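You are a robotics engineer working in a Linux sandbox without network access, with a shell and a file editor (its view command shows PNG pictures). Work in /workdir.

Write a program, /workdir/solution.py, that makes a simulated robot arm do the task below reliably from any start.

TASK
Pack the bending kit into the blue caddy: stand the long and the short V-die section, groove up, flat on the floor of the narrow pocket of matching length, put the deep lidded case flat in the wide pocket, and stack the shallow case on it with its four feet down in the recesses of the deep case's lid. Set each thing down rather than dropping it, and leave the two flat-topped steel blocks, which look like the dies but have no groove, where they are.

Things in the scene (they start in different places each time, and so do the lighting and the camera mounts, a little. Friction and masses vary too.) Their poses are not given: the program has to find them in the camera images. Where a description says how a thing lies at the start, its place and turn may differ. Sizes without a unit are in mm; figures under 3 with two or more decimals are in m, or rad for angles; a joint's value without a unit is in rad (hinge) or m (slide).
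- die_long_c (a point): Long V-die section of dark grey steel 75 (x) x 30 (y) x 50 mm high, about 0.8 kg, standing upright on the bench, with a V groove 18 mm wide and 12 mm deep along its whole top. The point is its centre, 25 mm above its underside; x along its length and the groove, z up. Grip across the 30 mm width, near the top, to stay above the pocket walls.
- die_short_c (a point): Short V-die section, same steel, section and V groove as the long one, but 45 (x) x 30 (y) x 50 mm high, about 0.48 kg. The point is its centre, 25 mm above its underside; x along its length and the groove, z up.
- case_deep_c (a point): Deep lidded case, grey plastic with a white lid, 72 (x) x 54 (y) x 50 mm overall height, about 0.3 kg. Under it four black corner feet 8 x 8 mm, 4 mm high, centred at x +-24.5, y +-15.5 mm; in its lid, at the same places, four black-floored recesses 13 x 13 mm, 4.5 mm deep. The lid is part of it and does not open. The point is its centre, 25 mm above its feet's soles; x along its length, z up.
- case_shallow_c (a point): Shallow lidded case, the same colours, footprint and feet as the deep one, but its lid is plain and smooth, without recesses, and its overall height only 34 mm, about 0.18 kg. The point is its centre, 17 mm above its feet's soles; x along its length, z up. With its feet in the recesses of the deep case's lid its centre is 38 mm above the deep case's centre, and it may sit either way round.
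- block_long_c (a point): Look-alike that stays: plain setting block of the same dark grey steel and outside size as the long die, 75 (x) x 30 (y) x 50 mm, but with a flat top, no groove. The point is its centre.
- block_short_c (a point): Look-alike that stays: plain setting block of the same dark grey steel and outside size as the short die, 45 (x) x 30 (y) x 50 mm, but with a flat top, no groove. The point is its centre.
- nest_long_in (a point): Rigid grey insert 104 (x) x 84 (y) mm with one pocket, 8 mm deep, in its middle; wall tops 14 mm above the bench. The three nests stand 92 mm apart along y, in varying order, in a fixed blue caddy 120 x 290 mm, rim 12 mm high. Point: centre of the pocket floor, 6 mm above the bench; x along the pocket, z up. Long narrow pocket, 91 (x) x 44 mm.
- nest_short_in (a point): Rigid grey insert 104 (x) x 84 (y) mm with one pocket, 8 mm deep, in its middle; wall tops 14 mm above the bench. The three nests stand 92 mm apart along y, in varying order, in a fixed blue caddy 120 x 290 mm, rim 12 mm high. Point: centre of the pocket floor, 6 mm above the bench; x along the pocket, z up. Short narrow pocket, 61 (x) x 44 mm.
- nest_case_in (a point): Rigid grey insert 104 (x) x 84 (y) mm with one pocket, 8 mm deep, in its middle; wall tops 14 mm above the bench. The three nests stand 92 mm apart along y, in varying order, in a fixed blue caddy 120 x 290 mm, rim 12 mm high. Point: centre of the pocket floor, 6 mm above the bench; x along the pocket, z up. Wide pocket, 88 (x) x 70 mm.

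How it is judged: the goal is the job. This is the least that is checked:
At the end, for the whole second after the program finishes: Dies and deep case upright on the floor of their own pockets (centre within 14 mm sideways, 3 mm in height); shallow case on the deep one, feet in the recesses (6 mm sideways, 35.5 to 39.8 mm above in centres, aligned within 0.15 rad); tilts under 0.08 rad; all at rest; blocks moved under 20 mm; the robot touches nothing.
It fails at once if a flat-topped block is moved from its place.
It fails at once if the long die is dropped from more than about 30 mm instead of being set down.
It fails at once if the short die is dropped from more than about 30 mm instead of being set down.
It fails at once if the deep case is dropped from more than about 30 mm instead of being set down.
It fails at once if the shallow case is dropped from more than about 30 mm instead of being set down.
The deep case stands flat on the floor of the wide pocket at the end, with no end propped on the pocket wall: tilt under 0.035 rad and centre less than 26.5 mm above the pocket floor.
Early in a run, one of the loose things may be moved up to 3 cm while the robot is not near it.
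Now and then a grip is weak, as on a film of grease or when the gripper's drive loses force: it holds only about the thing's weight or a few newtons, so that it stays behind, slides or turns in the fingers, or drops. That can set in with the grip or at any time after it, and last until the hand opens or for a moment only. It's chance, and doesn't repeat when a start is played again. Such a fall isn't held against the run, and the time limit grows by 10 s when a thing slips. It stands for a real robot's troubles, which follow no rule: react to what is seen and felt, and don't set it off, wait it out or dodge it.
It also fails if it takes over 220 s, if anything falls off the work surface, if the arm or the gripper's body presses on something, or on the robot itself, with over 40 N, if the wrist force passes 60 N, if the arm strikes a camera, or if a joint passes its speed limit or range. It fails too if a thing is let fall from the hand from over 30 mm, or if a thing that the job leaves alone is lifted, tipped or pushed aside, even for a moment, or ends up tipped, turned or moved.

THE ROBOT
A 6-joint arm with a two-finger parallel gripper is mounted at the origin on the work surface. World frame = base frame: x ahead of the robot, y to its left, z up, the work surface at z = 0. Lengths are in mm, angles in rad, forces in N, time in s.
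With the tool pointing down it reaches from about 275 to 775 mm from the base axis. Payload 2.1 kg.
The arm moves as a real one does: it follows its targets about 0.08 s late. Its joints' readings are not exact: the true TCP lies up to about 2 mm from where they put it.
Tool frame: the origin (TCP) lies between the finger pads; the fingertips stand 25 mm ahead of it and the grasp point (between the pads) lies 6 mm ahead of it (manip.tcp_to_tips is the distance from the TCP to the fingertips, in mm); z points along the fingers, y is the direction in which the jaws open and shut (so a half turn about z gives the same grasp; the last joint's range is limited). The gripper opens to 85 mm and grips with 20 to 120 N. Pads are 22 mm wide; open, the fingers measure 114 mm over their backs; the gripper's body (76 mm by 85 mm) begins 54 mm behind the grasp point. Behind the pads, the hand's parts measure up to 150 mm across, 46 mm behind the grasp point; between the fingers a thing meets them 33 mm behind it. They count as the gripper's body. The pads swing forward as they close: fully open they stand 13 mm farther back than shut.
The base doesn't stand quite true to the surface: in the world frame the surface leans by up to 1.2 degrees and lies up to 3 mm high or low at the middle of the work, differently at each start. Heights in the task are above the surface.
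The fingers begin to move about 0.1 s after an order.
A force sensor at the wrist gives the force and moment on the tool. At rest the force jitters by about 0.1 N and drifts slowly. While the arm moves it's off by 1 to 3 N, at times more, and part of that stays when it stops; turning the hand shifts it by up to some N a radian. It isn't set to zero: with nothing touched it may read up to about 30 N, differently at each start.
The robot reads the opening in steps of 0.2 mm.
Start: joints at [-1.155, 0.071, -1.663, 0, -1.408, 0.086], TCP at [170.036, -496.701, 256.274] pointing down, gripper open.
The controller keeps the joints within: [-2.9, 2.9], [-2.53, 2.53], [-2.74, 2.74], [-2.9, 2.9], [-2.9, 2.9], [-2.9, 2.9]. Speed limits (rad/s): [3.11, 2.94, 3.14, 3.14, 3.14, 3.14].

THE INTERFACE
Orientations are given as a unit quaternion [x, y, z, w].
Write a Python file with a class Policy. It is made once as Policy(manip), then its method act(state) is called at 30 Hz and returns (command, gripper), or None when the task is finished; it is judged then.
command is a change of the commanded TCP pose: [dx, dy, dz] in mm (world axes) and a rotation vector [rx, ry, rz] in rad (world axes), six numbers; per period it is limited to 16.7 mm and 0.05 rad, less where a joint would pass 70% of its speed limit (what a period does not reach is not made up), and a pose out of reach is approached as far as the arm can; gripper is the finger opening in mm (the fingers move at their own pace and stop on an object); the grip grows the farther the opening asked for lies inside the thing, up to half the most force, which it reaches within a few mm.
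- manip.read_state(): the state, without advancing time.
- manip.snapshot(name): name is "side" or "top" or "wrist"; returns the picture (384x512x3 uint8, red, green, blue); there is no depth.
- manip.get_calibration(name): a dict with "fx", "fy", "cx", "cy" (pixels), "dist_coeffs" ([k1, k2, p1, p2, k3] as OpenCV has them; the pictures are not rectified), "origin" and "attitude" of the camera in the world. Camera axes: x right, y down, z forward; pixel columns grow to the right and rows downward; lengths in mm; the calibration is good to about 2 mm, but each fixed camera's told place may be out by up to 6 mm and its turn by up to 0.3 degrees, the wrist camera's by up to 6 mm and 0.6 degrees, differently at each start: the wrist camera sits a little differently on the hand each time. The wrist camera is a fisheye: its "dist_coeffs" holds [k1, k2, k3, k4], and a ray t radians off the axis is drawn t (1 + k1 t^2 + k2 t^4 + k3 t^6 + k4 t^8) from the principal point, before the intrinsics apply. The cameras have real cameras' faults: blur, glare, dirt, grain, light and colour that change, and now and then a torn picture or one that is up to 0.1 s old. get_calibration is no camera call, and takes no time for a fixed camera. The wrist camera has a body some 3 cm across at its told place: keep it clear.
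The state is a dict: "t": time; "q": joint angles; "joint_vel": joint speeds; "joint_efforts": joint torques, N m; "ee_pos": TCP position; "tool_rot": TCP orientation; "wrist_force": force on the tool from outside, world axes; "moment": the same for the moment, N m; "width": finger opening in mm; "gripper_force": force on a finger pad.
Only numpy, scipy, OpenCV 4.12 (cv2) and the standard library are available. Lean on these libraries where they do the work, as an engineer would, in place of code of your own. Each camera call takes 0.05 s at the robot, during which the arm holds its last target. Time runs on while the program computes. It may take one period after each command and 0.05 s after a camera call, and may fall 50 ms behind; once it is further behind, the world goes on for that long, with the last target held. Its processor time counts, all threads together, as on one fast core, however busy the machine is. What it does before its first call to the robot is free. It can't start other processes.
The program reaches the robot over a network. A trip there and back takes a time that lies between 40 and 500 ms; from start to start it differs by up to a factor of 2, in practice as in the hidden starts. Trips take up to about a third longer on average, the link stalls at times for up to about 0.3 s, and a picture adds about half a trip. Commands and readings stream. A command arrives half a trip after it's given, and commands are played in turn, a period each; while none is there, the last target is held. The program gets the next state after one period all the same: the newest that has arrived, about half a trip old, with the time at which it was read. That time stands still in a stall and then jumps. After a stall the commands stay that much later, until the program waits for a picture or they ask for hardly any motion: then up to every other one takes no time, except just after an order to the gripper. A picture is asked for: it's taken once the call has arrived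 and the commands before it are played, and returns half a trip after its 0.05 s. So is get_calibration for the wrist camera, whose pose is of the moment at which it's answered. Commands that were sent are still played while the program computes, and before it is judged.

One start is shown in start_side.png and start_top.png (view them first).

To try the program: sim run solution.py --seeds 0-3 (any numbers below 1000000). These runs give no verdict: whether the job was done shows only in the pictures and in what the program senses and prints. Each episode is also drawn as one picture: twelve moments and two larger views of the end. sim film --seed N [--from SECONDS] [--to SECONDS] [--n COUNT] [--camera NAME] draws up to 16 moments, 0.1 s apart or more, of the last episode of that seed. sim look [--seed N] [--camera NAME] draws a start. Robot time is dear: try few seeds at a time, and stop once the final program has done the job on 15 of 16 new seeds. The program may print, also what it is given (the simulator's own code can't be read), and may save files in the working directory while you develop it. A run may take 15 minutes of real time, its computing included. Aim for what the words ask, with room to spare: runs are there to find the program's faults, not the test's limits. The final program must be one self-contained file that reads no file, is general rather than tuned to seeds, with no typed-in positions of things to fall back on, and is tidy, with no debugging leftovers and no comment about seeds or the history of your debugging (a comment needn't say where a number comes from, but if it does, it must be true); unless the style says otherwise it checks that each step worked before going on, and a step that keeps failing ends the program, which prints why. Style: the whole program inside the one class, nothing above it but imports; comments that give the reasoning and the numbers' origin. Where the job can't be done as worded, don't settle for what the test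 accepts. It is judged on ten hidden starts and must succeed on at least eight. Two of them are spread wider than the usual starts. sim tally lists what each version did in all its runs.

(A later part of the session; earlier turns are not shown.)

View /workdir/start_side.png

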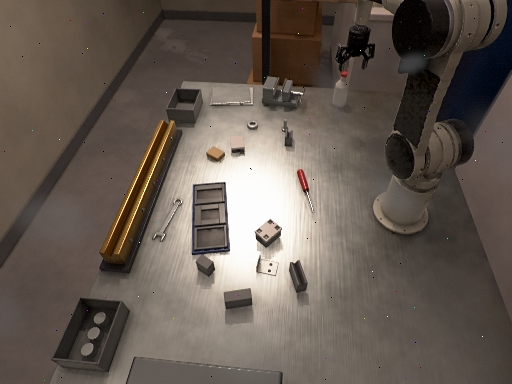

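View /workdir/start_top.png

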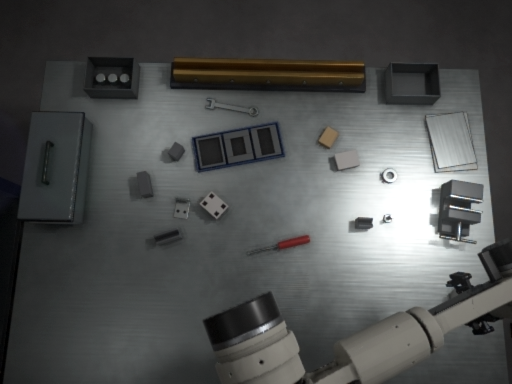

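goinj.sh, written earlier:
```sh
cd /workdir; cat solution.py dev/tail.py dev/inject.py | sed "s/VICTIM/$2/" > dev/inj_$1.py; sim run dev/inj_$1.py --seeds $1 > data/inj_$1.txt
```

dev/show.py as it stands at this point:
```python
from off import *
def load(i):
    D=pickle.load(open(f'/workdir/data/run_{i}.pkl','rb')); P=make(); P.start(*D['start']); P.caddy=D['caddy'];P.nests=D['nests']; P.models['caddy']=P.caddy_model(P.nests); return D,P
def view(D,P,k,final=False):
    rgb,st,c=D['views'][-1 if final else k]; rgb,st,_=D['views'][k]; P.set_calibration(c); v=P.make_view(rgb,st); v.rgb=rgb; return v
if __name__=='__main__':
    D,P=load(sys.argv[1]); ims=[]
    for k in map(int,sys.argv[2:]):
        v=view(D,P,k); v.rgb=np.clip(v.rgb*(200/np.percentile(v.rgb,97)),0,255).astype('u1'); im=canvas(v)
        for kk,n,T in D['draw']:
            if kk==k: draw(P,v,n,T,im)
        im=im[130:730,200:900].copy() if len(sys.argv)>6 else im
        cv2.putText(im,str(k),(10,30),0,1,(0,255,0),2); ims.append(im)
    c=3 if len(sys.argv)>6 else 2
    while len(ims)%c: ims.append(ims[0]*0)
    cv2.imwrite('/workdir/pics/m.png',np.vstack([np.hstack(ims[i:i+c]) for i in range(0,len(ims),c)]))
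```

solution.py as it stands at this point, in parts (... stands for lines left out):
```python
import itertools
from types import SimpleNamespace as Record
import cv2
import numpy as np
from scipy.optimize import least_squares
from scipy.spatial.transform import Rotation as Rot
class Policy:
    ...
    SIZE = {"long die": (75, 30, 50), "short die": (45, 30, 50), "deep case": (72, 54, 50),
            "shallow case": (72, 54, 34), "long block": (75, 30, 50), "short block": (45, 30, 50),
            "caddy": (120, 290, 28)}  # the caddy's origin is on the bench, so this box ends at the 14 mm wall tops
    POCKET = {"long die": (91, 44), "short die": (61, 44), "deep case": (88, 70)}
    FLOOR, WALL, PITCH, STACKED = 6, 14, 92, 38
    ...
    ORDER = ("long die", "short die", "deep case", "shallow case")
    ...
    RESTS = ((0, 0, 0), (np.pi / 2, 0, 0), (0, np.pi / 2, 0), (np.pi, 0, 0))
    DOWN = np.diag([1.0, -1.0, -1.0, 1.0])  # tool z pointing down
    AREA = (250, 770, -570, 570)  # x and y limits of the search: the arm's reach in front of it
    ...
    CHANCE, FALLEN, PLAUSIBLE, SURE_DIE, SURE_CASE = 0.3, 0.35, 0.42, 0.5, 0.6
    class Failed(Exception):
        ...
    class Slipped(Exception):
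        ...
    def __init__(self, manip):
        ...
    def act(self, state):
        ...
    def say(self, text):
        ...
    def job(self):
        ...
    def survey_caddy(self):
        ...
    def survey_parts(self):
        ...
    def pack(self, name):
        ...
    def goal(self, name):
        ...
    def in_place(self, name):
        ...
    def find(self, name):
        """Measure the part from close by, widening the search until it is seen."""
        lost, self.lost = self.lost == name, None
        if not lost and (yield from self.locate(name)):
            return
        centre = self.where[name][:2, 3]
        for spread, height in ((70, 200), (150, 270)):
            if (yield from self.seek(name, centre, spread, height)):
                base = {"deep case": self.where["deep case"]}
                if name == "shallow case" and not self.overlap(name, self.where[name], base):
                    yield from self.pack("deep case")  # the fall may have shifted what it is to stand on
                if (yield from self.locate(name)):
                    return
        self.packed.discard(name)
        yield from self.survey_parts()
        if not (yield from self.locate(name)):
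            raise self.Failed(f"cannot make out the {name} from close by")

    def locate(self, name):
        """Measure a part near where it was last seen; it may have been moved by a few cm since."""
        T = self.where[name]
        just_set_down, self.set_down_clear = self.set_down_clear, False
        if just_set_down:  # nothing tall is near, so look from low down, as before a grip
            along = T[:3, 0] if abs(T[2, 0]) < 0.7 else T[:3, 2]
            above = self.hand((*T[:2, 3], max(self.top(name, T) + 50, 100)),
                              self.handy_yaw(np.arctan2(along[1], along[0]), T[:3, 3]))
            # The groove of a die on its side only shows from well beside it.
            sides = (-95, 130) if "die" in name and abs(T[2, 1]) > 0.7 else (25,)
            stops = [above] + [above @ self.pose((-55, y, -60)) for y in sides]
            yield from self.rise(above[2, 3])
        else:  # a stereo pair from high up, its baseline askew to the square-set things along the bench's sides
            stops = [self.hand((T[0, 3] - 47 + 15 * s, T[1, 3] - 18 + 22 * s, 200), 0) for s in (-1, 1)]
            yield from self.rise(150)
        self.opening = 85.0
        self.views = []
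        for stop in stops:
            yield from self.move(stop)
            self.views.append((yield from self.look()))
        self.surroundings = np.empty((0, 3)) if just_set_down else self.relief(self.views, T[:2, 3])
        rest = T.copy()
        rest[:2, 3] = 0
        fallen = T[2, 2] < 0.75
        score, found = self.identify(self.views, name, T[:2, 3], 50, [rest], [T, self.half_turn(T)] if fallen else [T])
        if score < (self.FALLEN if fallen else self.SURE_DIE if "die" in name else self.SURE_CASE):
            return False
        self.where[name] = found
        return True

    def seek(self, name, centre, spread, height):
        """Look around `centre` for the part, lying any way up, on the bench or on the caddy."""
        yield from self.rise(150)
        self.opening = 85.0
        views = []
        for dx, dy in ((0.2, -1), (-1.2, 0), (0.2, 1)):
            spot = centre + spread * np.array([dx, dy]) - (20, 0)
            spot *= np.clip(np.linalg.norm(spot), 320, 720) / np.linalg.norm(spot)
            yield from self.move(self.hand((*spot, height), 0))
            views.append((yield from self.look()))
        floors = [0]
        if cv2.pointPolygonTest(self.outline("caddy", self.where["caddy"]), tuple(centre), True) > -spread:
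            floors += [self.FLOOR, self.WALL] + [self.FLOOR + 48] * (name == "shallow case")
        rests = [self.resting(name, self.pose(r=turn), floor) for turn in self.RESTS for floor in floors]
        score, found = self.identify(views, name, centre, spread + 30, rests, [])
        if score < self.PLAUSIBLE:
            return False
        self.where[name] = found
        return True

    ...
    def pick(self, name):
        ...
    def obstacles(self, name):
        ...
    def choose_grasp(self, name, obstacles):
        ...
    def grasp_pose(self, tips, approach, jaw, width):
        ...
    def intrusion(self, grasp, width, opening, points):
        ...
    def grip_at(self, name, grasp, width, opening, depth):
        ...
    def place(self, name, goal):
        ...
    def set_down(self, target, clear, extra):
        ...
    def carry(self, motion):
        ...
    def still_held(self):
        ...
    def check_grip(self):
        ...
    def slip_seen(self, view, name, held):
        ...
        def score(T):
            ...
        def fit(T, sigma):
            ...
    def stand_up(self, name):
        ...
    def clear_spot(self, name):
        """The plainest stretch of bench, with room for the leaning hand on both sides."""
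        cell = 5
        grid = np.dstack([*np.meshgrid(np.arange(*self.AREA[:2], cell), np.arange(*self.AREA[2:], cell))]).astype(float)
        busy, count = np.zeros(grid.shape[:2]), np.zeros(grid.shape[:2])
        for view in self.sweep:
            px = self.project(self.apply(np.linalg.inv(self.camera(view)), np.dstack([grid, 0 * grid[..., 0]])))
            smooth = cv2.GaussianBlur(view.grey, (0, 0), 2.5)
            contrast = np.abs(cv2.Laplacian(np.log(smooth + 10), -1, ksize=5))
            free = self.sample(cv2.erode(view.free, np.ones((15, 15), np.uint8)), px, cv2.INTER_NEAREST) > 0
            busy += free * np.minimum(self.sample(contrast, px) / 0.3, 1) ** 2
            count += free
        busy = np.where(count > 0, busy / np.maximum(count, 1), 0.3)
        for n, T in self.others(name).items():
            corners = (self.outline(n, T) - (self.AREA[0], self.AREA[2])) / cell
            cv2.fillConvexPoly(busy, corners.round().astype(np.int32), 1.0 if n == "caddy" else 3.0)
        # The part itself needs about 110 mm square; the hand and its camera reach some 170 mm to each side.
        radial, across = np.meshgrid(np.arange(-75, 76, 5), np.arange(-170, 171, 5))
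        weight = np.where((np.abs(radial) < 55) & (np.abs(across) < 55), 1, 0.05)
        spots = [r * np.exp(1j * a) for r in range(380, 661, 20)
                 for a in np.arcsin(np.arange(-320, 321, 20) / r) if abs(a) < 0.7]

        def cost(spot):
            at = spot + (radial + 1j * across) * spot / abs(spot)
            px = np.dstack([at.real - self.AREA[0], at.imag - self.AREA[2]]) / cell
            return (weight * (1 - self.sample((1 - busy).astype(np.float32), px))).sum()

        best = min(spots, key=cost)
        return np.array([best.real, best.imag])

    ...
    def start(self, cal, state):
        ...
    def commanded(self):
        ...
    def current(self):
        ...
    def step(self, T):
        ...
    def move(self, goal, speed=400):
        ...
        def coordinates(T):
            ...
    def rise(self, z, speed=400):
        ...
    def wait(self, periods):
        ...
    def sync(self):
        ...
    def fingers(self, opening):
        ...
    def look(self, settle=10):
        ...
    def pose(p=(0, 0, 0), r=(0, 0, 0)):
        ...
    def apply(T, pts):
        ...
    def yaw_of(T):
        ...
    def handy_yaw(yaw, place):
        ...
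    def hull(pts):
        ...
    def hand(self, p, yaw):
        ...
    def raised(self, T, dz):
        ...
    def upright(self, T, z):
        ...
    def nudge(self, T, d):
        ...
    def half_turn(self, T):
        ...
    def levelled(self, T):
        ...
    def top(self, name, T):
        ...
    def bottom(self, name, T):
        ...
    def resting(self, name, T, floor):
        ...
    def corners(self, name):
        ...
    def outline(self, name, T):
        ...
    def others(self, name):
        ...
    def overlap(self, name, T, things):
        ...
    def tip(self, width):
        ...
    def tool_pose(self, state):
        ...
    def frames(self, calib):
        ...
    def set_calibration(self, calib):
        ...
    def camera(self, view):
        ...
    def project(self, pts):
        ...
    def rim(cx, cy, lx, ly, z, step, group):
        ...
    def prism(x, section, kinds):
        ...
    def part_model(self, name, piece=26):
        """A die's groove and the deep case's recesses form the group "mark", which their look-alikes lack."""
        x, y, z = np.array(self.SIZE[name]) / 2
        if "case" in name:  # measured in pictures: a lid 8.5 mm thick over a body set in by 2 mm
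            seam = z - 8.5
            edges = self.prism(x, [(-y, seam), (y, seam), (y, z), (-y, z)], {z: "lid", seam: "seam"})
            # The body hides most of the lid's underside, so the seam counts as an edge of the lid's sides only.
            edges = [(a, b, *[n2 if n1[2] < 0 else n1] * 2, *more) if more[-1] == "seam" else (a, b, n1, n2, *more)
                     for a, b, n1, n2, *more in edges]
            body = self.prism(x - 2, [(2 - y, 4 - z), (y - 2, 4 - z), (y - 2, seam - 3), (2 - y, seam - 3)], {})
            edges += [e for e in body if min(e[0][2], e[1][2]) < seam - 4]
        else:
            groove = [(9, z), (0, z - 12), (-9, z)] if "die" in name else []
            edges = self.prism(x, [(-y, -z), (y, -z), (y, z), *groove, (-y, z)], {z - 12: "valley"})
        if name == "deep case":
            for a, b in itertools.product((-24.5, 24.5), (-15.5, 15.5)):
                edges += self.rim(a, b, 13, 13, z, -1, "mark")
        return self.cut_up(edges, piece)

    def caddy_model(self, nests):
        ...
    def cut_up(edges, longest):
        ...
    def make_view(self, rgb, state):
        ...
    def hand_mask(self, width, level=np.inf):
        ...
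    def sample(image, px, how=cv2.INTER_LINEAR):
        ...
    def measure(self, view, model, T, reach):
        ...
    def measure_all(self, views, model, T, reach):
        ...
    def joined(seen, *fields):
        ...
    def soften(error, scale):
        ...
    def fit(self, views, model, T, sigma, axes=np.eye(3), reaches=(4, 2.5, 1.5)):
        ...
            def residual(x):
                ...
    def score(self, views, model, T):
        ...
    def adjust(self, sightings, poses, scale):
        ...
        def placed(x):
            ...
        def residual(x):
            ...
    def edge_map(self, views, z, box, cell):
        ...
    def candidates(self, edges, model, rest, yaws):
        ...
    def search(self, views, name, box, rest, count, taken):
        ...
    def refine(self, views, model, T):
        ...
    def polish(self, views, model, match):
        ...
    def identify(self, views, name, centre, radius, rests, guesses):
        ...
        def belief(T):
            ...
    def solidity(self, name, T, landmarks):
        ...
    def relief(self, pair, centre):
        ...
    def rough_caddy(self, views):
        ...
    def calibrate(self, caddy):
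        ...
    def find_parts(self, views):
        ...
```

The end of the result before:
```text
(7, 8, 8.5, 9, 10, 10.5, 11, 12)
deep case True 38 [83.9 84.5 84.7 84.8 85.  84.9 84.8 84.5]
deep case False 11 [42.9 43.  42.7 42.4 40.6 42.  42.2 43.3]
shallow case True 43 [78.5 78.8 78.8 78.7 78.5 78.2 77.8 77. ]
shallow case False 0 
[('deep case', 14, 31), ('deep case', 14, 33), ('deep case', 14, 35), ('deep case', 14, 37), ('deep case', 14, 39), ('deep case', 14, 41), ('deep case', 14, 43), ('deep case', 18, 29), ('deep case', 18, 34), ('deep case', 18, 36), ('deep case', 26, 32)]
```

```bash
cd /workdir/dev && cat > t14.py <<'E'
from show import *
# rectify side faces of cases from low views
ims=[]
def rect(P,v,F,face):
    u,z=np.meshgrid(np.arange(-42,42,.2),np.arange(30,-30,-.2))
    ax,s,h=face
    pts=np.dstack([np.full(u.shape,s*h),u,z]) if ax==0 else np.dstack([u,np.full(u.shape,s*h),z])
    px=P.project(P.apply(np.linalg.inv(P.camera(v))@F,pts)).astype('f4')
    return cv2.normalize(cv2.remap(v.rgb,px,None,cv2.INTER_CUBIC),None,0,255,cv2.NORM_MINMAX)
for n in ('deep case','shallow case'):
  C=[]
  for r in range(1,27):
    try: D,P=load(r)
    except: continue
    for a in D['notes']:
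        w=a.split()
        if w[2]=='locate' and ' '.join(w[3:5])==n and float(w[5])>0.4:
            k=int(w[1][1:]); Ts=[T for kk,nn,T in D['draw'] if kk==k and nn==n]
            if not Ts: continue
            for j in (k-1,k):
                v=view(D,P,j); c=(np.linalg.inv(Ts[0])@P.camera(v))[:3,3]
                for face in ((0,1,36),(0,-1,36),(1,1,27),(1,-1,27)):
                    d=c.copy(); d[face[0]]-=face[1]*face[2]; q=face[1]*d[face[0]]/np.linalg.norm(d)**2
                    if q>0.0012: C.append((q,face[0],r,j,rect(P,v,Ts[0],face)))
  for ax in (0,1):
    c=sorted([x for x in C if x[1]==ax],key=lambda x:-x[0])[:4]; row=[]
    for x in c:
        im=x[4]; H=P.SIZE[n][2]/2
        for zz in (H,H-5,H-10,H-15,H-20,-H): cv2.line(im,(0,int((30-zz)*5)),(420,int((30-zz)*5)),(0,255,0) if abs(zz)==H else (0,0,255))
        cv2.putText(im,'%s %d %d'%(n,x[2],x[3]),(5,15),0,.5,(0,255,255)); row.append(im)
    while len(row)<4: row.append(np.zeros((300,420,3),'u1'))
    ims.append(np.hstack(row))
cv2.imwrite('/workdir/pics/m.png',np.vstack(ims))
E
python3 t14.py
```

View /workdir/pics/m.png

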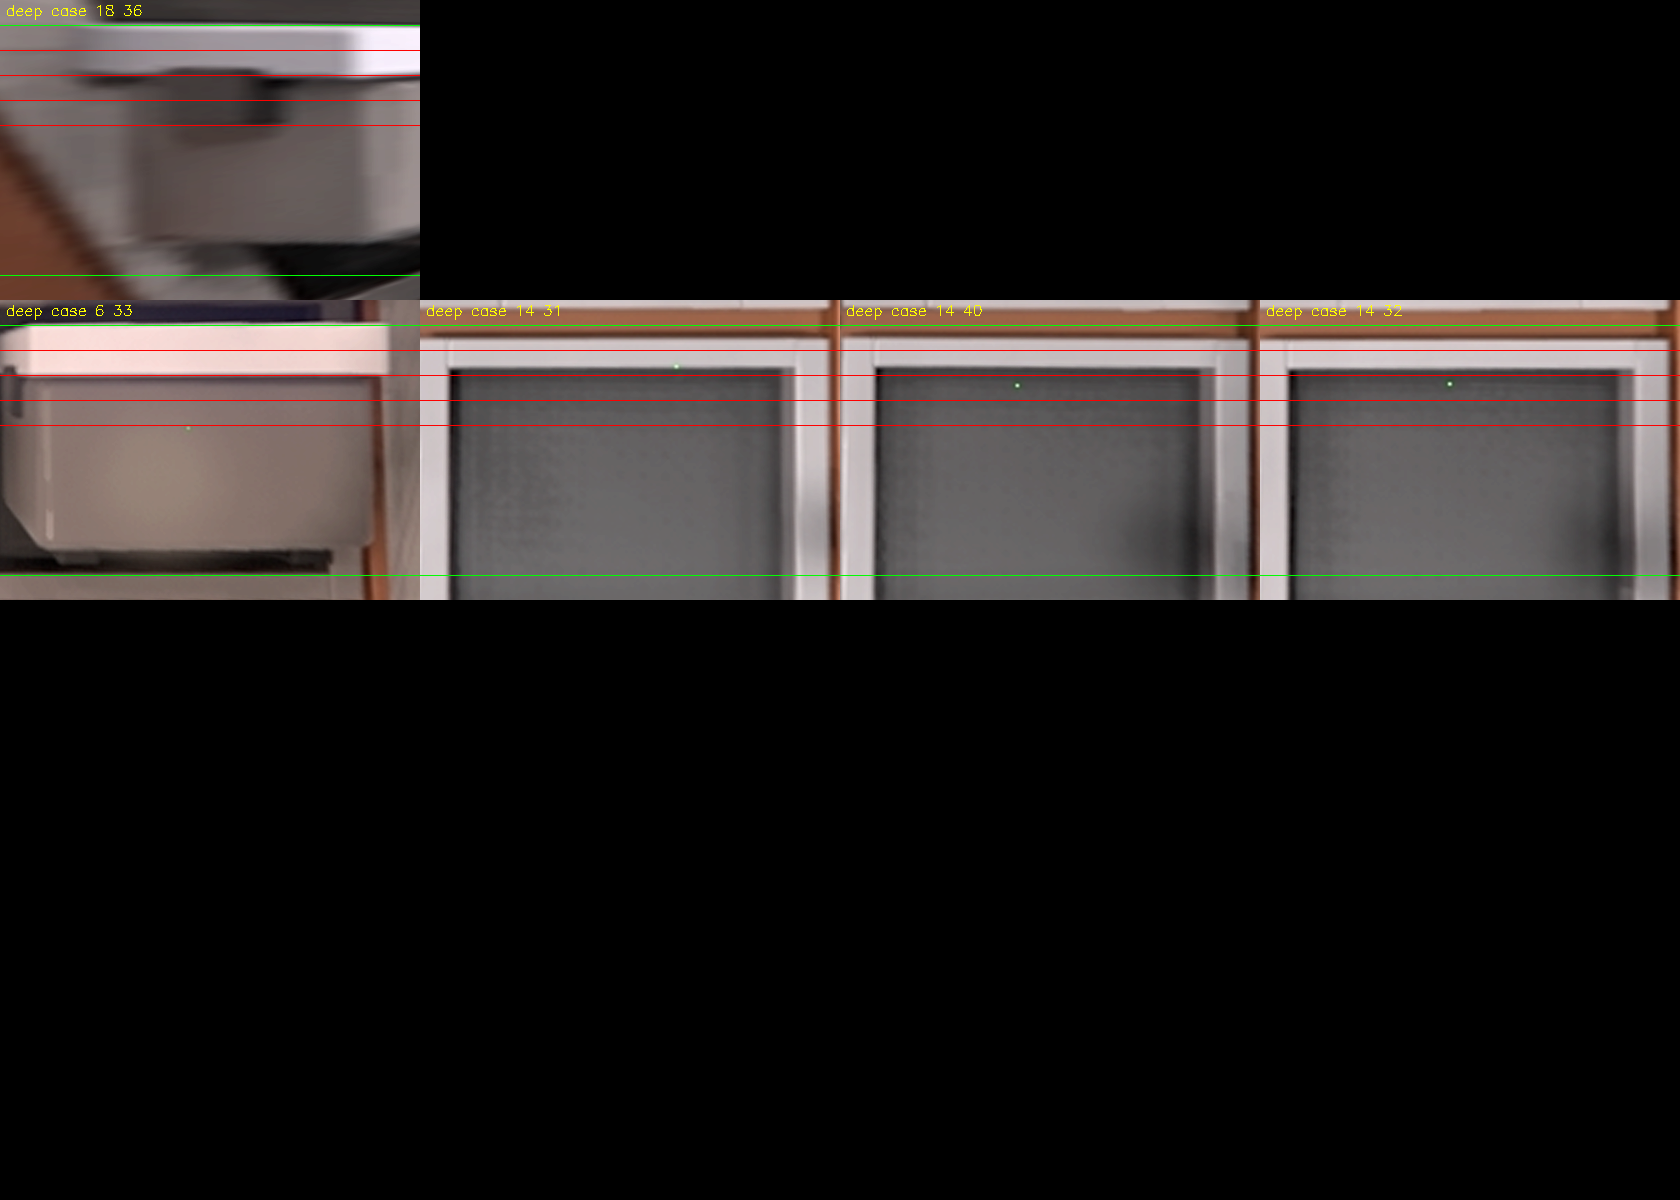

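```bash
cd /workdir && python3 - <<'E'
s=open('solution.py').read()
def rep(a,b):
    global s
    assert s.count(a)==1,a
    s=s.replace(a,b)
rep('''        if "case" in name:  # measured in pictures: a lid 8.5 mm thick over a body set in by 2 mm
            seam = z - 8.5
''','''        if "case" in name:  # measured in pictures: a lid 10.5 or 8.5 mm thick over a body set in by 2 mm
            seam = z - (10.5 if name == "deep case" else 8.5)
''')
rep('''            if (yield from self.seek(name, centre, spread, height)):
                base = {"deep case": self.where["deep case"]}
                if name == "shallow case" and not self.overlap(name, self.where[name], base):
                    yield from self.pack("deep case")  # the fall may have shifted what it is to stand on
                if (yield from self.locate(name)):
                    return
''','''            views = yield from self.seek(name, centre, spread, height)
            if views:
                base = {"deep case": self.where["deep case"]}
                if name == "shallow case" and not self.overlap(name, self.where[name], base):
                    yield from self.pack("deep case")  # the fall may have shifted what it is to stand on
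                if (yield from self.locate(name, views)):
                    return
''')
rep('''    def locate(self, name):
        """Measure a part near where it was last seen; it may have been moved by a few cm since."""
        T = self.where[name]
''','''    def locate(self, name, around=()):
        """Measure a part near where it was last seen; it may have been moved by a few cm since.

        Which way round a fallen part lies only shows from well beside it; `around` are such views, if at hand.
        """
        T = self.where[name]
        fallen = T[2, 2] < 0.75
''')
rep('''            # The groove of a die on its side only shows from well beside it.
            sides = (-95, 130) if "die" in name and abs(T[2, 1]) > 0.7 else (25,)
            stops = [above] + [above @ self.pose((-55, y, -60)) for y in sides]
''','''            stops = [above] + [above @ self.pose((-55, y, -60)) for y in ((-95, 130) if fallen else (25,))]
''')
rep('''        fallen = T[2, 2] < 0.75
        score, found = self.identify(self.views, name, T[:2, 3], 50, [rest], [T, self.half_turn(T)] if fallen else [T])
''','''        views, guesses = ([*around, *self.views], [T, self.half_turn(T)]) if fallen else (self.views, [T])
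        score, found = self.identify(views, name, T[:2, 3], 50, [rest], guesses)
''')
rep('''        """Look around `centre` for the part, lying any way up, on the bench or on the caddy."""''',
'''        """Look around `centre` for the part, any way up, on the bench or the caddy; returns the views if found."""''')
rep('''        if score < self.PLAUSIBLE:
            return False
        self.where[name] = found
        return True
''','''        if score < self.PLAUSIBLE:
            return []
        self.where[name] = found
        return views
''')
rep("range(380, 661, 20)","range(400, 641, 20)")
open('solution.py','w').write(s)
E
awk 'length>120' solution.py; cat dev/tail.py | head -60; cd dev; cat > t15.py <<'E'
from show import *
for r,n,ks in ((26,'deep case',(30,31,32,33,34)),(25,'deep case',(30,31,32,33,34)),(18,'deep case',(27,28,29,30,31))):
    D,P=load(r); P.where=dict(D['where']); P.where['caddy']=D['caddy']
    for kk,nn,T in D['draw']:
        if kk<ks[0]: P.where[nn]=T
    V=[view(D,P,k) for k in ks]; c={26:(634,14),25:(636,10),18:(600,-93)}[r]
    s,T=P.identify(V[:3],n,np.array(c,float),100,[P.resting(n,P.pose(r=u),f) for u in P.RESTS for f in (0,6,14)],[]); print(r,s,T[:3,3],T[2,:3])
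    rest=T.copy(); rest[:2,3]=0; t=time.process_time()
    s,F=P.identify(V,n,T[:2,3],50,[rest],[T,P.half_turn(T)]); print('  ',s,F[:3,3],F[2,:3],time.process_time()-t, P.score(V[-1:],P.models[n],F))
E
python3 t15.py
```

```text


import pickle as _pk
_Base = Policy
class Policy(_Base):
    def __init__(s, m):
        s._log=[]; s._views=[]; s._draw=[]; s._notes=[]
        np.set_printoptions(precision=2,suppress=True,linewidth=200)
        i=0
        while True:
            try: open(f'/workdir/data/run_{i}.pkl','x').close(); break
            except FileExistsError: i+=1
        s._f=f'/workdir/data/run_{i}.pkl'; print('RUN',i)
        super().__init__(m)
    def start(s,cal,st):
        s._start=(cal,st); super().start(cal,st)
    def make_view(s,rgb,st):
        v=super().make_view(rgb,st); v.k=len(s._views); s._views.append((rgb,st,s.calib.copy())); return v
    def note(s,*a):
        t=' '.join(('%.2f'%x if isinstance(x,(float,np.floating)) else str(x)) for x in a)
        t='%5.1f v%d %s'%(s.state['t'],len(s._views)-1,t); s._notes.append(t); print(t)
    def find_parts(s,V):
        super().find_parts(V); s.note('parts',{n:round(float(s.score(V,s.models[n],T)),2) for n,T in s.where.items()},s.calib[:3])
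    def identify(s,V,n,c,r,rests,g):
        sc,T=super().identify(V,n,c,r,rests,g)
        if T is not None:
            off=np.linalg.inv(s.goal(n))@T
            s.note('locate' if g else 'seek',n,sc,T[:3,3],'moved',T[:2,3]-c,'up',T[2,:3],*(['off',off[:3,3]] if np.linalg.norm(off[:3,3])<30 else []))
            s._draw+=[(v.k,n,T) for v in V]
        return sc,T
    def slip_seen(s,v,n,h):
        r=super().slip_seen(v,n,h); s._draw.append((v.k,n,np.linalg.inv(s.bench)@v.tool@(h if r is None else r)))
        if r is not None: s.note('SLIP',n,r[:3,3]-h[:3,3],Rot.from_matrix(r[:3,:3]@h[:3,:3].T).as_rotvec())
        if s.state['gripper_force']<50: s.note('weak',s.state['gripper_force'])
        return r
    def set_down(s,t,c,e):
        f=s.state['wrist_force'][2]; k=len(s._log)
        yield from super().set_down(t,c,e)
        s.note('down',s.grip.name,'w %.1f'%s.grip.width,'dz %.1f'%(s.where[s.grip.name]-t@s.grip.pose)[2,3],'F %.0f'%max(l[0]['wrist_force'][2]-f for l in s._log[k:]))
    def choose_grasp(s,n,o):
        r=super().choose_grasp(n,o); i=s.intrusion(r[0],r[1],r[2],o)
        s.note('grasp',n,'yaw',s.yaw_of(r[0]),'down',r[0][2,2],r[1:],'pts>-3,>0,>5',(i>-3).sum(),(i>0).sum(),(i>5).sum()); return r
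    def grip_at(s,n,g,*a):
        s.note('last look',s.where[n][:3,3]); yield from super().grip_at(n,g,*a)
    def clear_spot(s,n):
        r=super().clear_spot(n); s.note('spot',r); return r
    def _save(s):
        _pk.dump(dict(log=s._log,views=s._views,draw=s._draw,start=s._start,notes=s._notes,caddy=s.where.get('caddy'),nests=getattr(s,'nests',None),where=s.where),open(s._f,'wb'))
    def act(s,st):
        try: r=super().act(st)
        except Exception:
            s._save(); raise
        s._log.append((st,s.target.copy(),s.opening))
        if r is None or abs(st['wrist_force']-s._log[0][0]['wrist_force']).max()>45: s._save()
        return r
26 0.49156981653666404 [571.36 -22.22  34.87] [-1. -0.  0.]
   0.48161987378117543 [571.73 -22.54  35.32] [-1. -0.  0.] 0.4508167030000001 0.33572032959355147
25 0.4998030006288692 [573.68 -23.86  34.95] [-1. -0.  0.]
   0.48102767126630264 [573.68 -24.14  34.59] [-1. -0.  0.] 0.41509875999999934 0.3153181271026625
18 0.39150214637435804 [ 632.18 -178.34   30.69] [-0.  1. -0.]
   0.39104751379307245 [ 632.18 -178.08   31.03] [-0.  1. -0.] 0.38536654900000045 0.30863172199080674
```

```bash
cd /workdir/dev && python3 - <<'E'
import pickle
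for r in (18,):
    D=pickle.load(open(f'/workdir/data/run_{r}.pkl','rb')); print('\n'.join(D['notes'][8:30]))
E
python3 show.py 18 27 28 29 30 31 36; cd ..; python3 dev/t8.py
```

View /workdir/pics/m.png

```text
 87.7 v29 seek deep case 0.47 [670.06  -5.27  36.07] moved [69.86 87.57] up [-0.11  0.99  0.06] off [-1.46 -2.28  5.07]
 94.1 v31 locate deep case 0.39 [669.19  -5.23  37.1 ] moved [-0.87  0.04] up [-0.  1.  0.] off [-2.32 -2.33  6.1 ]
101.3 v34 seek deep case 0.54 [669.19  -1.73  36.72] moved [68.99 91.12] up [-0.  1.  0.] off [-2.69  1.16  5.72]
109.2 v36 locate deep case 0.49 [669.4   -4.9   36.37] moved [ 0.21 -3.17] up [-0.1   0.99  0.01] off [-2.16 -1.97  5.37]
109.2 v36 spot [500.   0.]
121.0 v38 down deep case w 45.3 dz -0.3 F 16
124.0 v40 locate deep case 0.45 [501.88  -3.17  27.03] moved [ 1.55 -3.13] up [ 0.  1. -0.]
124.0 v40 spot [500.   0.]
136.1 v40 down deep case w 71.1 dz 1.9 F 16
142.1 v42 locate deep case 0.81 [503.26  -5.65  24.97] moved [ 0.83 -2.69] up [0. 0. 1.]
153.4 v44 down deep case w 53.1 dz 0.1 F 12
156.4 v46 locate deep case 0.88 [672.41  -3.49  31.61] moved [ 0.48 -0.3 ] up [ 0. -0.  1.] off [ 0.7  -0.26  0.61]
160.2 v48 locate shallow case 0.87 [633.92 321.59  16.61] moved [-0.03 -0.48] up [0. 0. 1.]
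172.2 v50 down shallow case w 52.9 dz -1.9 F 9
175.2 v52 locate shallow case 0.89 [673.03  -3.86  68.9 ] moved [ 0.47 -0.22] up [0. 0. 1.] off [-0.65  0.3  -0.7 ]
179.7 v55 locate short die 0.72 [666.79 -92.85  29.84] moved [4.12 1.91] up [-0.  0.  1.] off [ 4.39  2.28 -1.16]
(25, 'deep case', (30, 31, 32), (636, 10)) 0.50 [573.68 -23.86  34.95] [-1. -0.  0.] 3.1s
(18, 'deep case', (27, 28, 29), (600, -93)) 0.49 [669.76  -5.78  37.77] [-0.1   0.99  0.03] 3.1s
(24, 'shallow case', (37, 38, 39), (578, 145)) 0.68 [590.61 147.16  18.9 ] [0.   0.18 0.98] 3.4s
(16, 'long die', (15, 16, 17), (536, -120)) 0.58 [ 519.5  -135.72   14.42] [ 0.  1. -0.] 3.0s
(17, 'short die', (21, 22, 23), (523, 18)) 0.56 [540.99 -86.8   22.29] [ 0.  1. -0.] 2.8s
(11, 'shallow case', (33, 34, 35), (580, 145)) 0.70 [594.64 195.78  15.15] [-0. -0.  1.] 3.4s
(14, 'deep case', (27, 28, 29), (634, 14)) 0.47 [572.35 -23.92  33.5 ] [-1. -0.  0.] 3.0s
(13, 'short die', (21, 22, 23), (435, -25)) 0.58 [439.17  54.94  28.65] [ 0.  1. -0.] 2.7s
(5, 'long die', (17, 18, 19), (530, -70)) 0.52 [472.61 -93.15  37.06] [-1. -0. -0.] 2.8s
(6, 'deep case', (35, 36, 37), (463, -61)) 0.54 [466.5  -59.21  33.24] [0.01 1.   0.03] 3.0s
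(12, 'long die', (15, 16, 17), (470, -48)) 0.73 [420.42  -1.72  24.44] [-0. -0.  1.] 2.8s
(18, 'deep case', 31) 0.44 sol 0.94 [ 0.67  0.53 -0.31]
(18, 'deep case', 36) 0.44 sol 0.92 [ 0.99  0.15 -0.34]
(18, 'deep case', 40) 0.47 sol 1.00 [-2.02  0.14 -2.28]
(24, 'shallow case', 43) 0.72 sol 1.00 [-0.02 -0.01 -0.47]
(11, 'shallow case', 37) 0.48 sol 0.59 [-0.    0.   -0.01]
(11, 'shallow case', 41) 0.49 sol 0.94 [-0.01  0.   -0.04]
(11, 'shallow case', 49) 0.56 sol 0.98 [-0.   -0.    0.01]
(14, 'deep case', 31) 0.18 sol 0.42 [-0.52 -2.29  0.08]
(14, 'deep case', 33) 0.22 sol 0.53 [-0.69 -2.62 -0.18]
(13, 'short die', 25) 0.56 sol 1.00 [ 0.33 -0.53 -0.52]
(13, 'short die', 29) 0.50 sol 1.00 [-0.03 -0.09 -0.2 ]
(7, 'long die', 17) 0.66 sol 0.91 [ 0.01 -0.    0.11]
(7, 'short die', 23) 0.70 sol 0.99 [ 0.11 -0.08  0.88]
(7, 'deep case', 29) 0.88 sol 1.00 [-0.02  0.01  0.03]
(7, 'shallow case', 35) 0.86 sol 1.00 [-0.02 -0.   -0.02]
(8, 'long die', 17) 0.75 sol 1.00 [0.   0.   0.02]
(8, 'short die', 23) 0.74 sol 1.00 [-0.09  0.01 -0.4 ]
(8, 'deep case', 29) 0.88 sol 1.00 [-0.02  0.   -0.02]
(8, 'shallow case', 35) 0.83 sol 1.00 [-0.   -0.    0.03]
(9, 'long die', 27) 0.66 sol 1.00 [-0.04 -0.01 -0.37]
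(9, 'short die', 33) 0.71 sol 0.98 [-0.07 -0.01 -0.44]
(9, 'deep case', 39) 0.84 sol 1.00 [-0.05 -0.   -0.04]
(9, 'shallow case', 45) 0.86 sol 1.00 [-0.   -0.    0.02]
(10, 'long die', 17) 0.71 sol 1.00 [0.04 0.02 0.57]
(10, 'short die', 19) 0.77 sol 1.00 [ 0.   -0.01 -0.02]
(10, 'short die', 23) 0.72 sol 1.00 [ 0.15 -0.07  0.81]
(10, 'deep case', 29) 0.84 sol 1.00 [-0.05  0.   -0.05]
(10, 'shallow case', 35) 0.87 sol 1.00 [0.01 0.01 0.06]
(1, 'long die', 17) 0.72 sol 1.00 [0.03 0.01 0.12]
(1, 'short die', 23) 0.69 sol 1.00 [-0.    0.02  0.01]
(1, 'deep case', 29) 0.82 sol 1.00 [-0.08  0.01 -0.05]
(1, 'shallow case', 35) 0.82 sol 1.00 [ 0.06 -0.01  0.  ]
(2, 'long die', 17) 0.64 sol 1.00 [-0.01 -0.03  0.03]
(2, 'short die', 23) 0.71 sol 1.00 [0.  0.  0.1]
(2, 'deep case', 29) 0.86 sol 1.00 [-0.06  0.02 -0.03]
(2, 'shallow case', 38) 0.82 sol 1.00 [-0.02  0.01 -0.02]
(3, 'long die', 17) 0.70 sol 1.00 [0.05 0.03 0.21]
(3, 'short die', 23) 0.72 sol 1.00 [ 0.01 -0.01 -0.  ]
(3, 'deep case', 29) 0.83 sol 1.00 [-0.04  0.01  0.03]
(3, 'shallow case', 35) 0.79 sol 1.00 [-0.11  0.04 -0.24]
(4, 'long die', 17) 0.77 sol 1.00 [-0.05 -0.03 -0.16]
(4, 'short die', 23) 0.79 sol 1.00 [-0.03 -0.01 -0.07]
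(4, 'deep case', 29) 0.84 sol 1.00 [-0.04  0.02 -0.04]
(4, 'shallow case', 35) 0.79 sol 1.00 [ 0.07 -0.01 -0.02]
```

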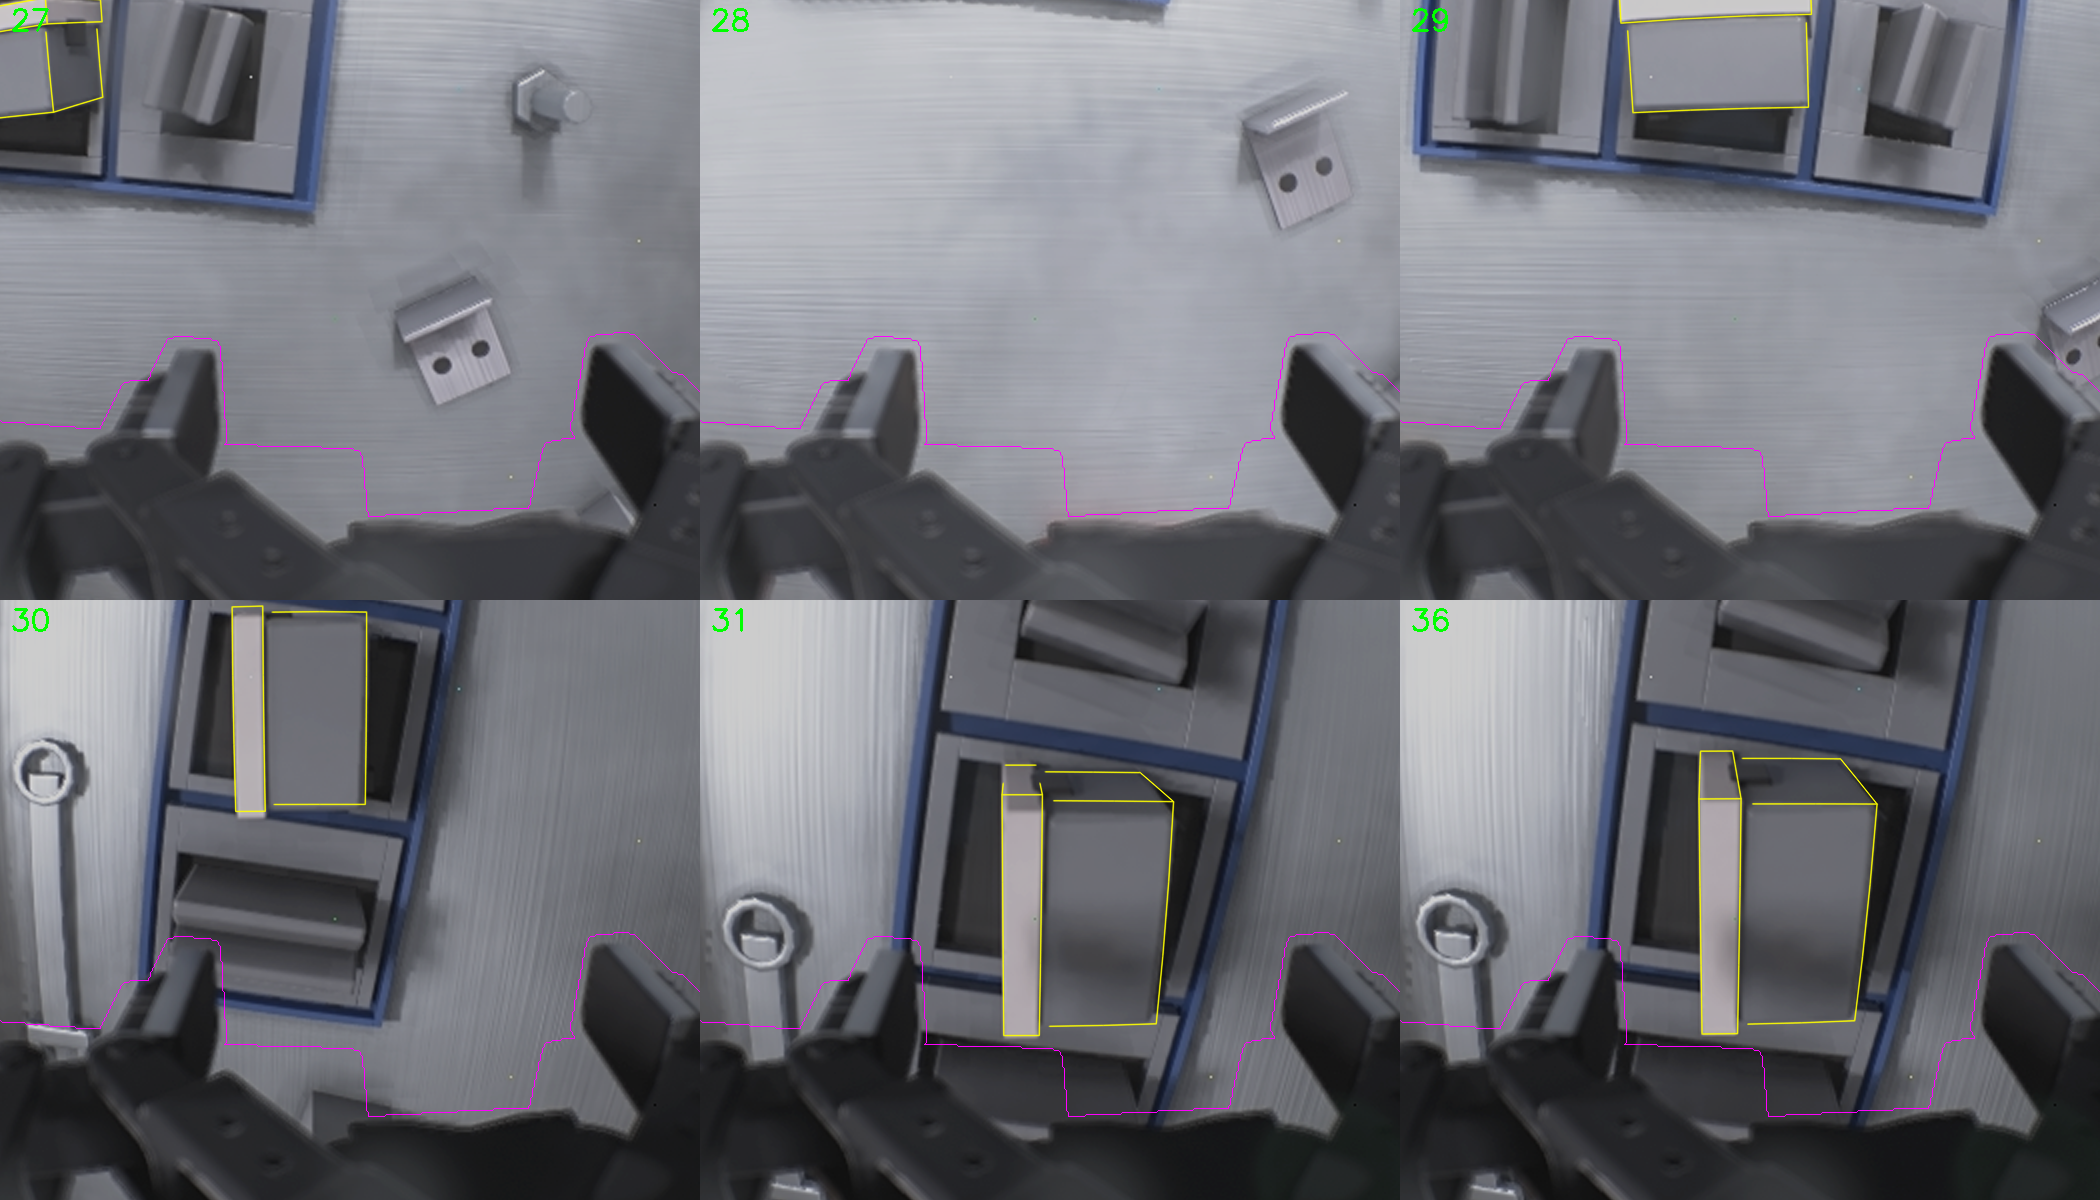

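```bash
cd /workdir && (sh dev/goinj.sh 23 "deep case"; sh dev/goinj.sh 28 "short die"); for s in 23 28; do cut -c1-170 data/inj_$s.txt; done
```

```text
seed 23: ran (209.35 s, 11.93 s of it while the program computed)
  peaks (forces smoothed over 0.04 s; joint_speed as a share of its limit): {'wrist_N': 17.13, 'joint_speed': 0.68}
  printed:
    RUN 27
    victim deep case
     31.4 v11 parts {'caddy': 0.91, 'deep case': 0.7, 'shallow case': 0.67, 'short block': 0.76, 'long die': 0.65, 'short die': 0.67, 'long block': 0.56} [-0.64 -3.9   5.
     39.4 v13 locate long die 0.68 [ 412.31 -355.31   23.48] moved [ 0.26 -0.48] up [-0. -0.  1.]
     39.4 v13 grasp long die yaw 0.69 down -1.00 [30, 42, 28] pts>-3,>0,>5 0 0 0
     41.7 v14 last look [ 412.53 -355.21   23.31]
     56.8 v16 down long die w 29.2 dz -1.6 F 16
     60.3 v18 locate long die 0.73 [ 665.44 -169.89   29.93] moved [ 0.02 -0.34] up [ 0. -0.  1.] off [ 0.34 -0.39 -1.07]
     60.3 s  the long die is in place
     64.7 v20 locate short die 0.75 [ 432.03 -471.22   23.11] moved [ 0.18 -0.57] up [ 0. -0.  1.]
     64.7 v20 grasp short die yaw -0.58 down -1.00 [30, 42, 28] pts>-3,>0,>5 44 15 0
     66.8 v21 last look [ 431.91 -471.02   22.78]
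     83.4 v23 down short die w 29.2 dz -2.2 F 12
     86.9 v25 locate short die 0.72 [707.3    9.45  30.15] moved [ 0.07 -0.23] up [-0.  0.  1.] off [ 0.34 -0.23 -0.85]
     86.9 s  the short die is in place
     91.5 v27 locate deep case 0.87 [406.06 434.26  25.66] moved [-0.75  0.22] up [-0.  0.  1.]
     91.5 v27 grasp deep case yaw 1.18 down -1.00 [54, 66, 28] pts>-3,>0,>5 8 8 0
     94.2 v28 last look [405.98 434.33  25.39]
    102.2 s  the deep case fell from the fingers
    108.2 v32 seek deep case 0.51 [575.94 -23.64  34.82] moved [-57.02 -39.84] up [-1.  0.  0.]
    114.6 v34 locate deep case 0.48 [576.34 -23.88  35.3 ] moved [ 0.39 -0.24] up [-1. -0.  0.]
    114.6 v34 spot [498.4  40. ]
    114.6 s  the deep case has fallen over; taking it to a clear spot
    114.6 v34 grasp deep case yaw -1.14 down -1.00 [50, 62, 28] pts>-3,>0,>5 0 0 0
    117.7 v35 last look [576.72 -24.07  36.51]
    131.3 v37 down deep case w 45.3 dz 0.4 F 18
    138.8 v40 locate deep case 0.51 [498.6   41.38  35.47] moved [-0.09  1.44] up [-1.   -0.01  0.03]
    138.8 v40 spot [498.4  40. ]
    138.8 s  turning the deep case by a quarter
    143.6 v40 last look [498.6   41.38  35.47]
    154.1 v40 down deep case w 53.1 dz 3.9 F 19
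    161.8 v42 locate deep case 0.83 [495.77  42.74  25.71] moved [-1.16  0.89] up [-0. -0.  1.]
    161.8 v42 grasp deep case yaw -1.50 down -1.00 [54, 66, 28] pts>-3,>0,>5 0 0 0
    163.7 v43 last look [495.8   42.77  25.7 ]
    177.1 v45 down deep case w 53.1 dz 0.9 F 10
    180.7 v47 locate deep case 0.85 [686.56 -79.79  31.62] moved [0.26 0.11] up [-0.  0.  1.] off [0.43 0.15 0.62]
    180.7 s  the deep case is in place
    185.0 v49 locate shallow case 0.92 [ 526.59 -395.1    16.54] moved [-0.05 -0.08] up [0. 0. 1.]
    185.0 v49 grasp shallow case yaw -1.82 down -1.00 [54, 66, 21] pts>-3,>0,>5 30 5 0
    188.4 v50 last look [ 526.7  -395.     16.76]
    202.5 v52 down shallow case w 52.9 dz -0.9 F 11
    206.0 v54 locate shallow case 0.90 [686.84 -79.83  68.88] moved [-0.06  0.05] up [-0. -0.  1.] off [ 0.29  0.02 -0.74]
    206.0 s  the shallow case is in place
    207.7 s  the kit is packed
seed 23 drawn, picture: /workdir/pics/film_34_23.png
1 run
seed 28: ran (213.48 s, 12.43 s of it while the program computed)
  peaks (forces smoothed over 0.04 s; joint_speed as a share of its limit): {'wrist_N': 18.73, 'joint_speed': 0.68}
  printed:
    RUN 28
    victim short die
     32.0 v11 parts {'caddy': 0.79, 'deep case': 0.68, 'shallow case': 0.59, 'long block': 0.64, 'long die': 0.49, 'short die': 0.48, 'short block': 0.53} [2.6  0.04 1.16
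     42.4 v13 locate long die 0.59 [427.87 343.2   25.41] moved [-0.3   0.49] up [-0.  0.  1.]
     42.4 v13 grasp long die yaw 0.73 down -1.00 [30, 42, 28] pts>-3,>0,>5 0 0 0
     44.8 v14 last look [427.87 343.18  26.13]
     59.7 v16 down long die w 29.2 dz 0.6 F 25
     63.3 v18 locate long die 0.80 [ 465.23 -188.17   31.22] moved [ 0.03 -0.1 ] up [-0. -0.  1.] off [ 0.1  -0.13  0.22]
     63.3 s  the long die is in place
     68.2 v20 locate short die 0.59 [594.75 329.79  26.34] moved [0.62 0.15] up [-0.  0.  1.]
     68.2 v20 grasp short die yaw 0.91 down -1.00 [30, 42, 28] pts>-3,>0,>5 2 2 2
     70.6 v21 last look [594.67 329.82  26.65]
     78.2 s  the short die fell from the fingers
     84.4 v25 seek short die 0.48 [519.35 -84.03  28.66] moved [  2.8  -91.69] up [-0.  1. -0.]
     90.8 v27 locate short die 0.49 [519.34 -83.74  29.21] moved [-0.01  0.3 ] up [-0.  1. -0.]
     90.8 v27 spot [624.5 140. ]
     90.8 s  the short die has fallen over; taking it to a clear spot
     90.8 v27 grasp short die yaw 1.47 down -1.00 [45, 57, 17] pts>-3,>0,>5 6 3 2
     94.2 v28 last look [519.13 -83.63  28.97]
    110.2 v30 down short die w 43.8 dz 0.3 F 13
    118.0 v33 locate short die 0.60 [624.96 139.54  15.52] moved [ 0.1  -0.47] up [0. 1. 0.]
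    118.0 v33 spot [624.5 140. ]
    118.0 s  turning the short die by a quarter
    121.0 v33 last look [624.96 139.54  15.52]
    132.1 v33 down short die w 43.8 dz 2.7 F 15
    138.0 v35 locate short die 0.63 [626.04 135.63  25.75] moved [ 0.82 -3.15] up [0. 0. 1.]
    138.0 v35 grasp short die yaw 0.23 down -1.00 [30, 42, 28] pts>-3,>0,>5 0 0 0
    140.0 v36 last look [626.04 135.71  25.44]
    154.0 v38 down short die w 29.2 dz 0.1 F 19
    157.6 v40 locate short die 0.82 [ 490.32 -101.62   30.62] moved [ 0.17 -1.12] up [0. 0. 1.] off [ 0.51 -2.02 -0.38]
    157.6 s  the short die is in place
    161.5 v42 locate deep case 0.89 [ 595.05 -213.91   25.75] moved [-0.64 -0.54] up [-0.  0.  1.]
    161.5 v42 grasp deep case yaw 0.63 down -1.00 [72, 84, 28] pts>-3,>0,>5 20 0 0
    163.8 v43 last look [ 595.02 -213.79   25.19]
    178.2 v45 down deep case w 71.1 dz 0.2 F 14
    183.6 v47 locate deep case 0.87 [516.95 -12.37  31.84] moved [ 1.49 -0.09] up [ 0. -0.  1.] off [ 1.66 -0.88  0.84]
    183.6 s  the deep case is in place
    187.5 v49 locate shallow case 0.94 [471.48 140.24  15.43] moved [-0.07  0.19] up [0. 0. 1.]
    187.5 v49 grasp shallow case yaw 1.21 down -1.00 [54, 66, 21] pts>-3,>0,>5 0 0 0
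    190.3 v50 last look [471.42 140.17  15.85]
    206.3 v52 down shallow case w 52.9 dz -2.2 F 14
    209.9 v54 locate shallow case 0.88 [517.49 -14.    68.7 ] moved [ 0.64 -0.65] up [0. 0. 1.] off [-0.94  1.44 -1.14]
    209.9 s  the shallow case is in place
    211.8 s  the kit is packed
seed 28 drawn, picture: /workdir/pics/film_35_28.png
1 run
```

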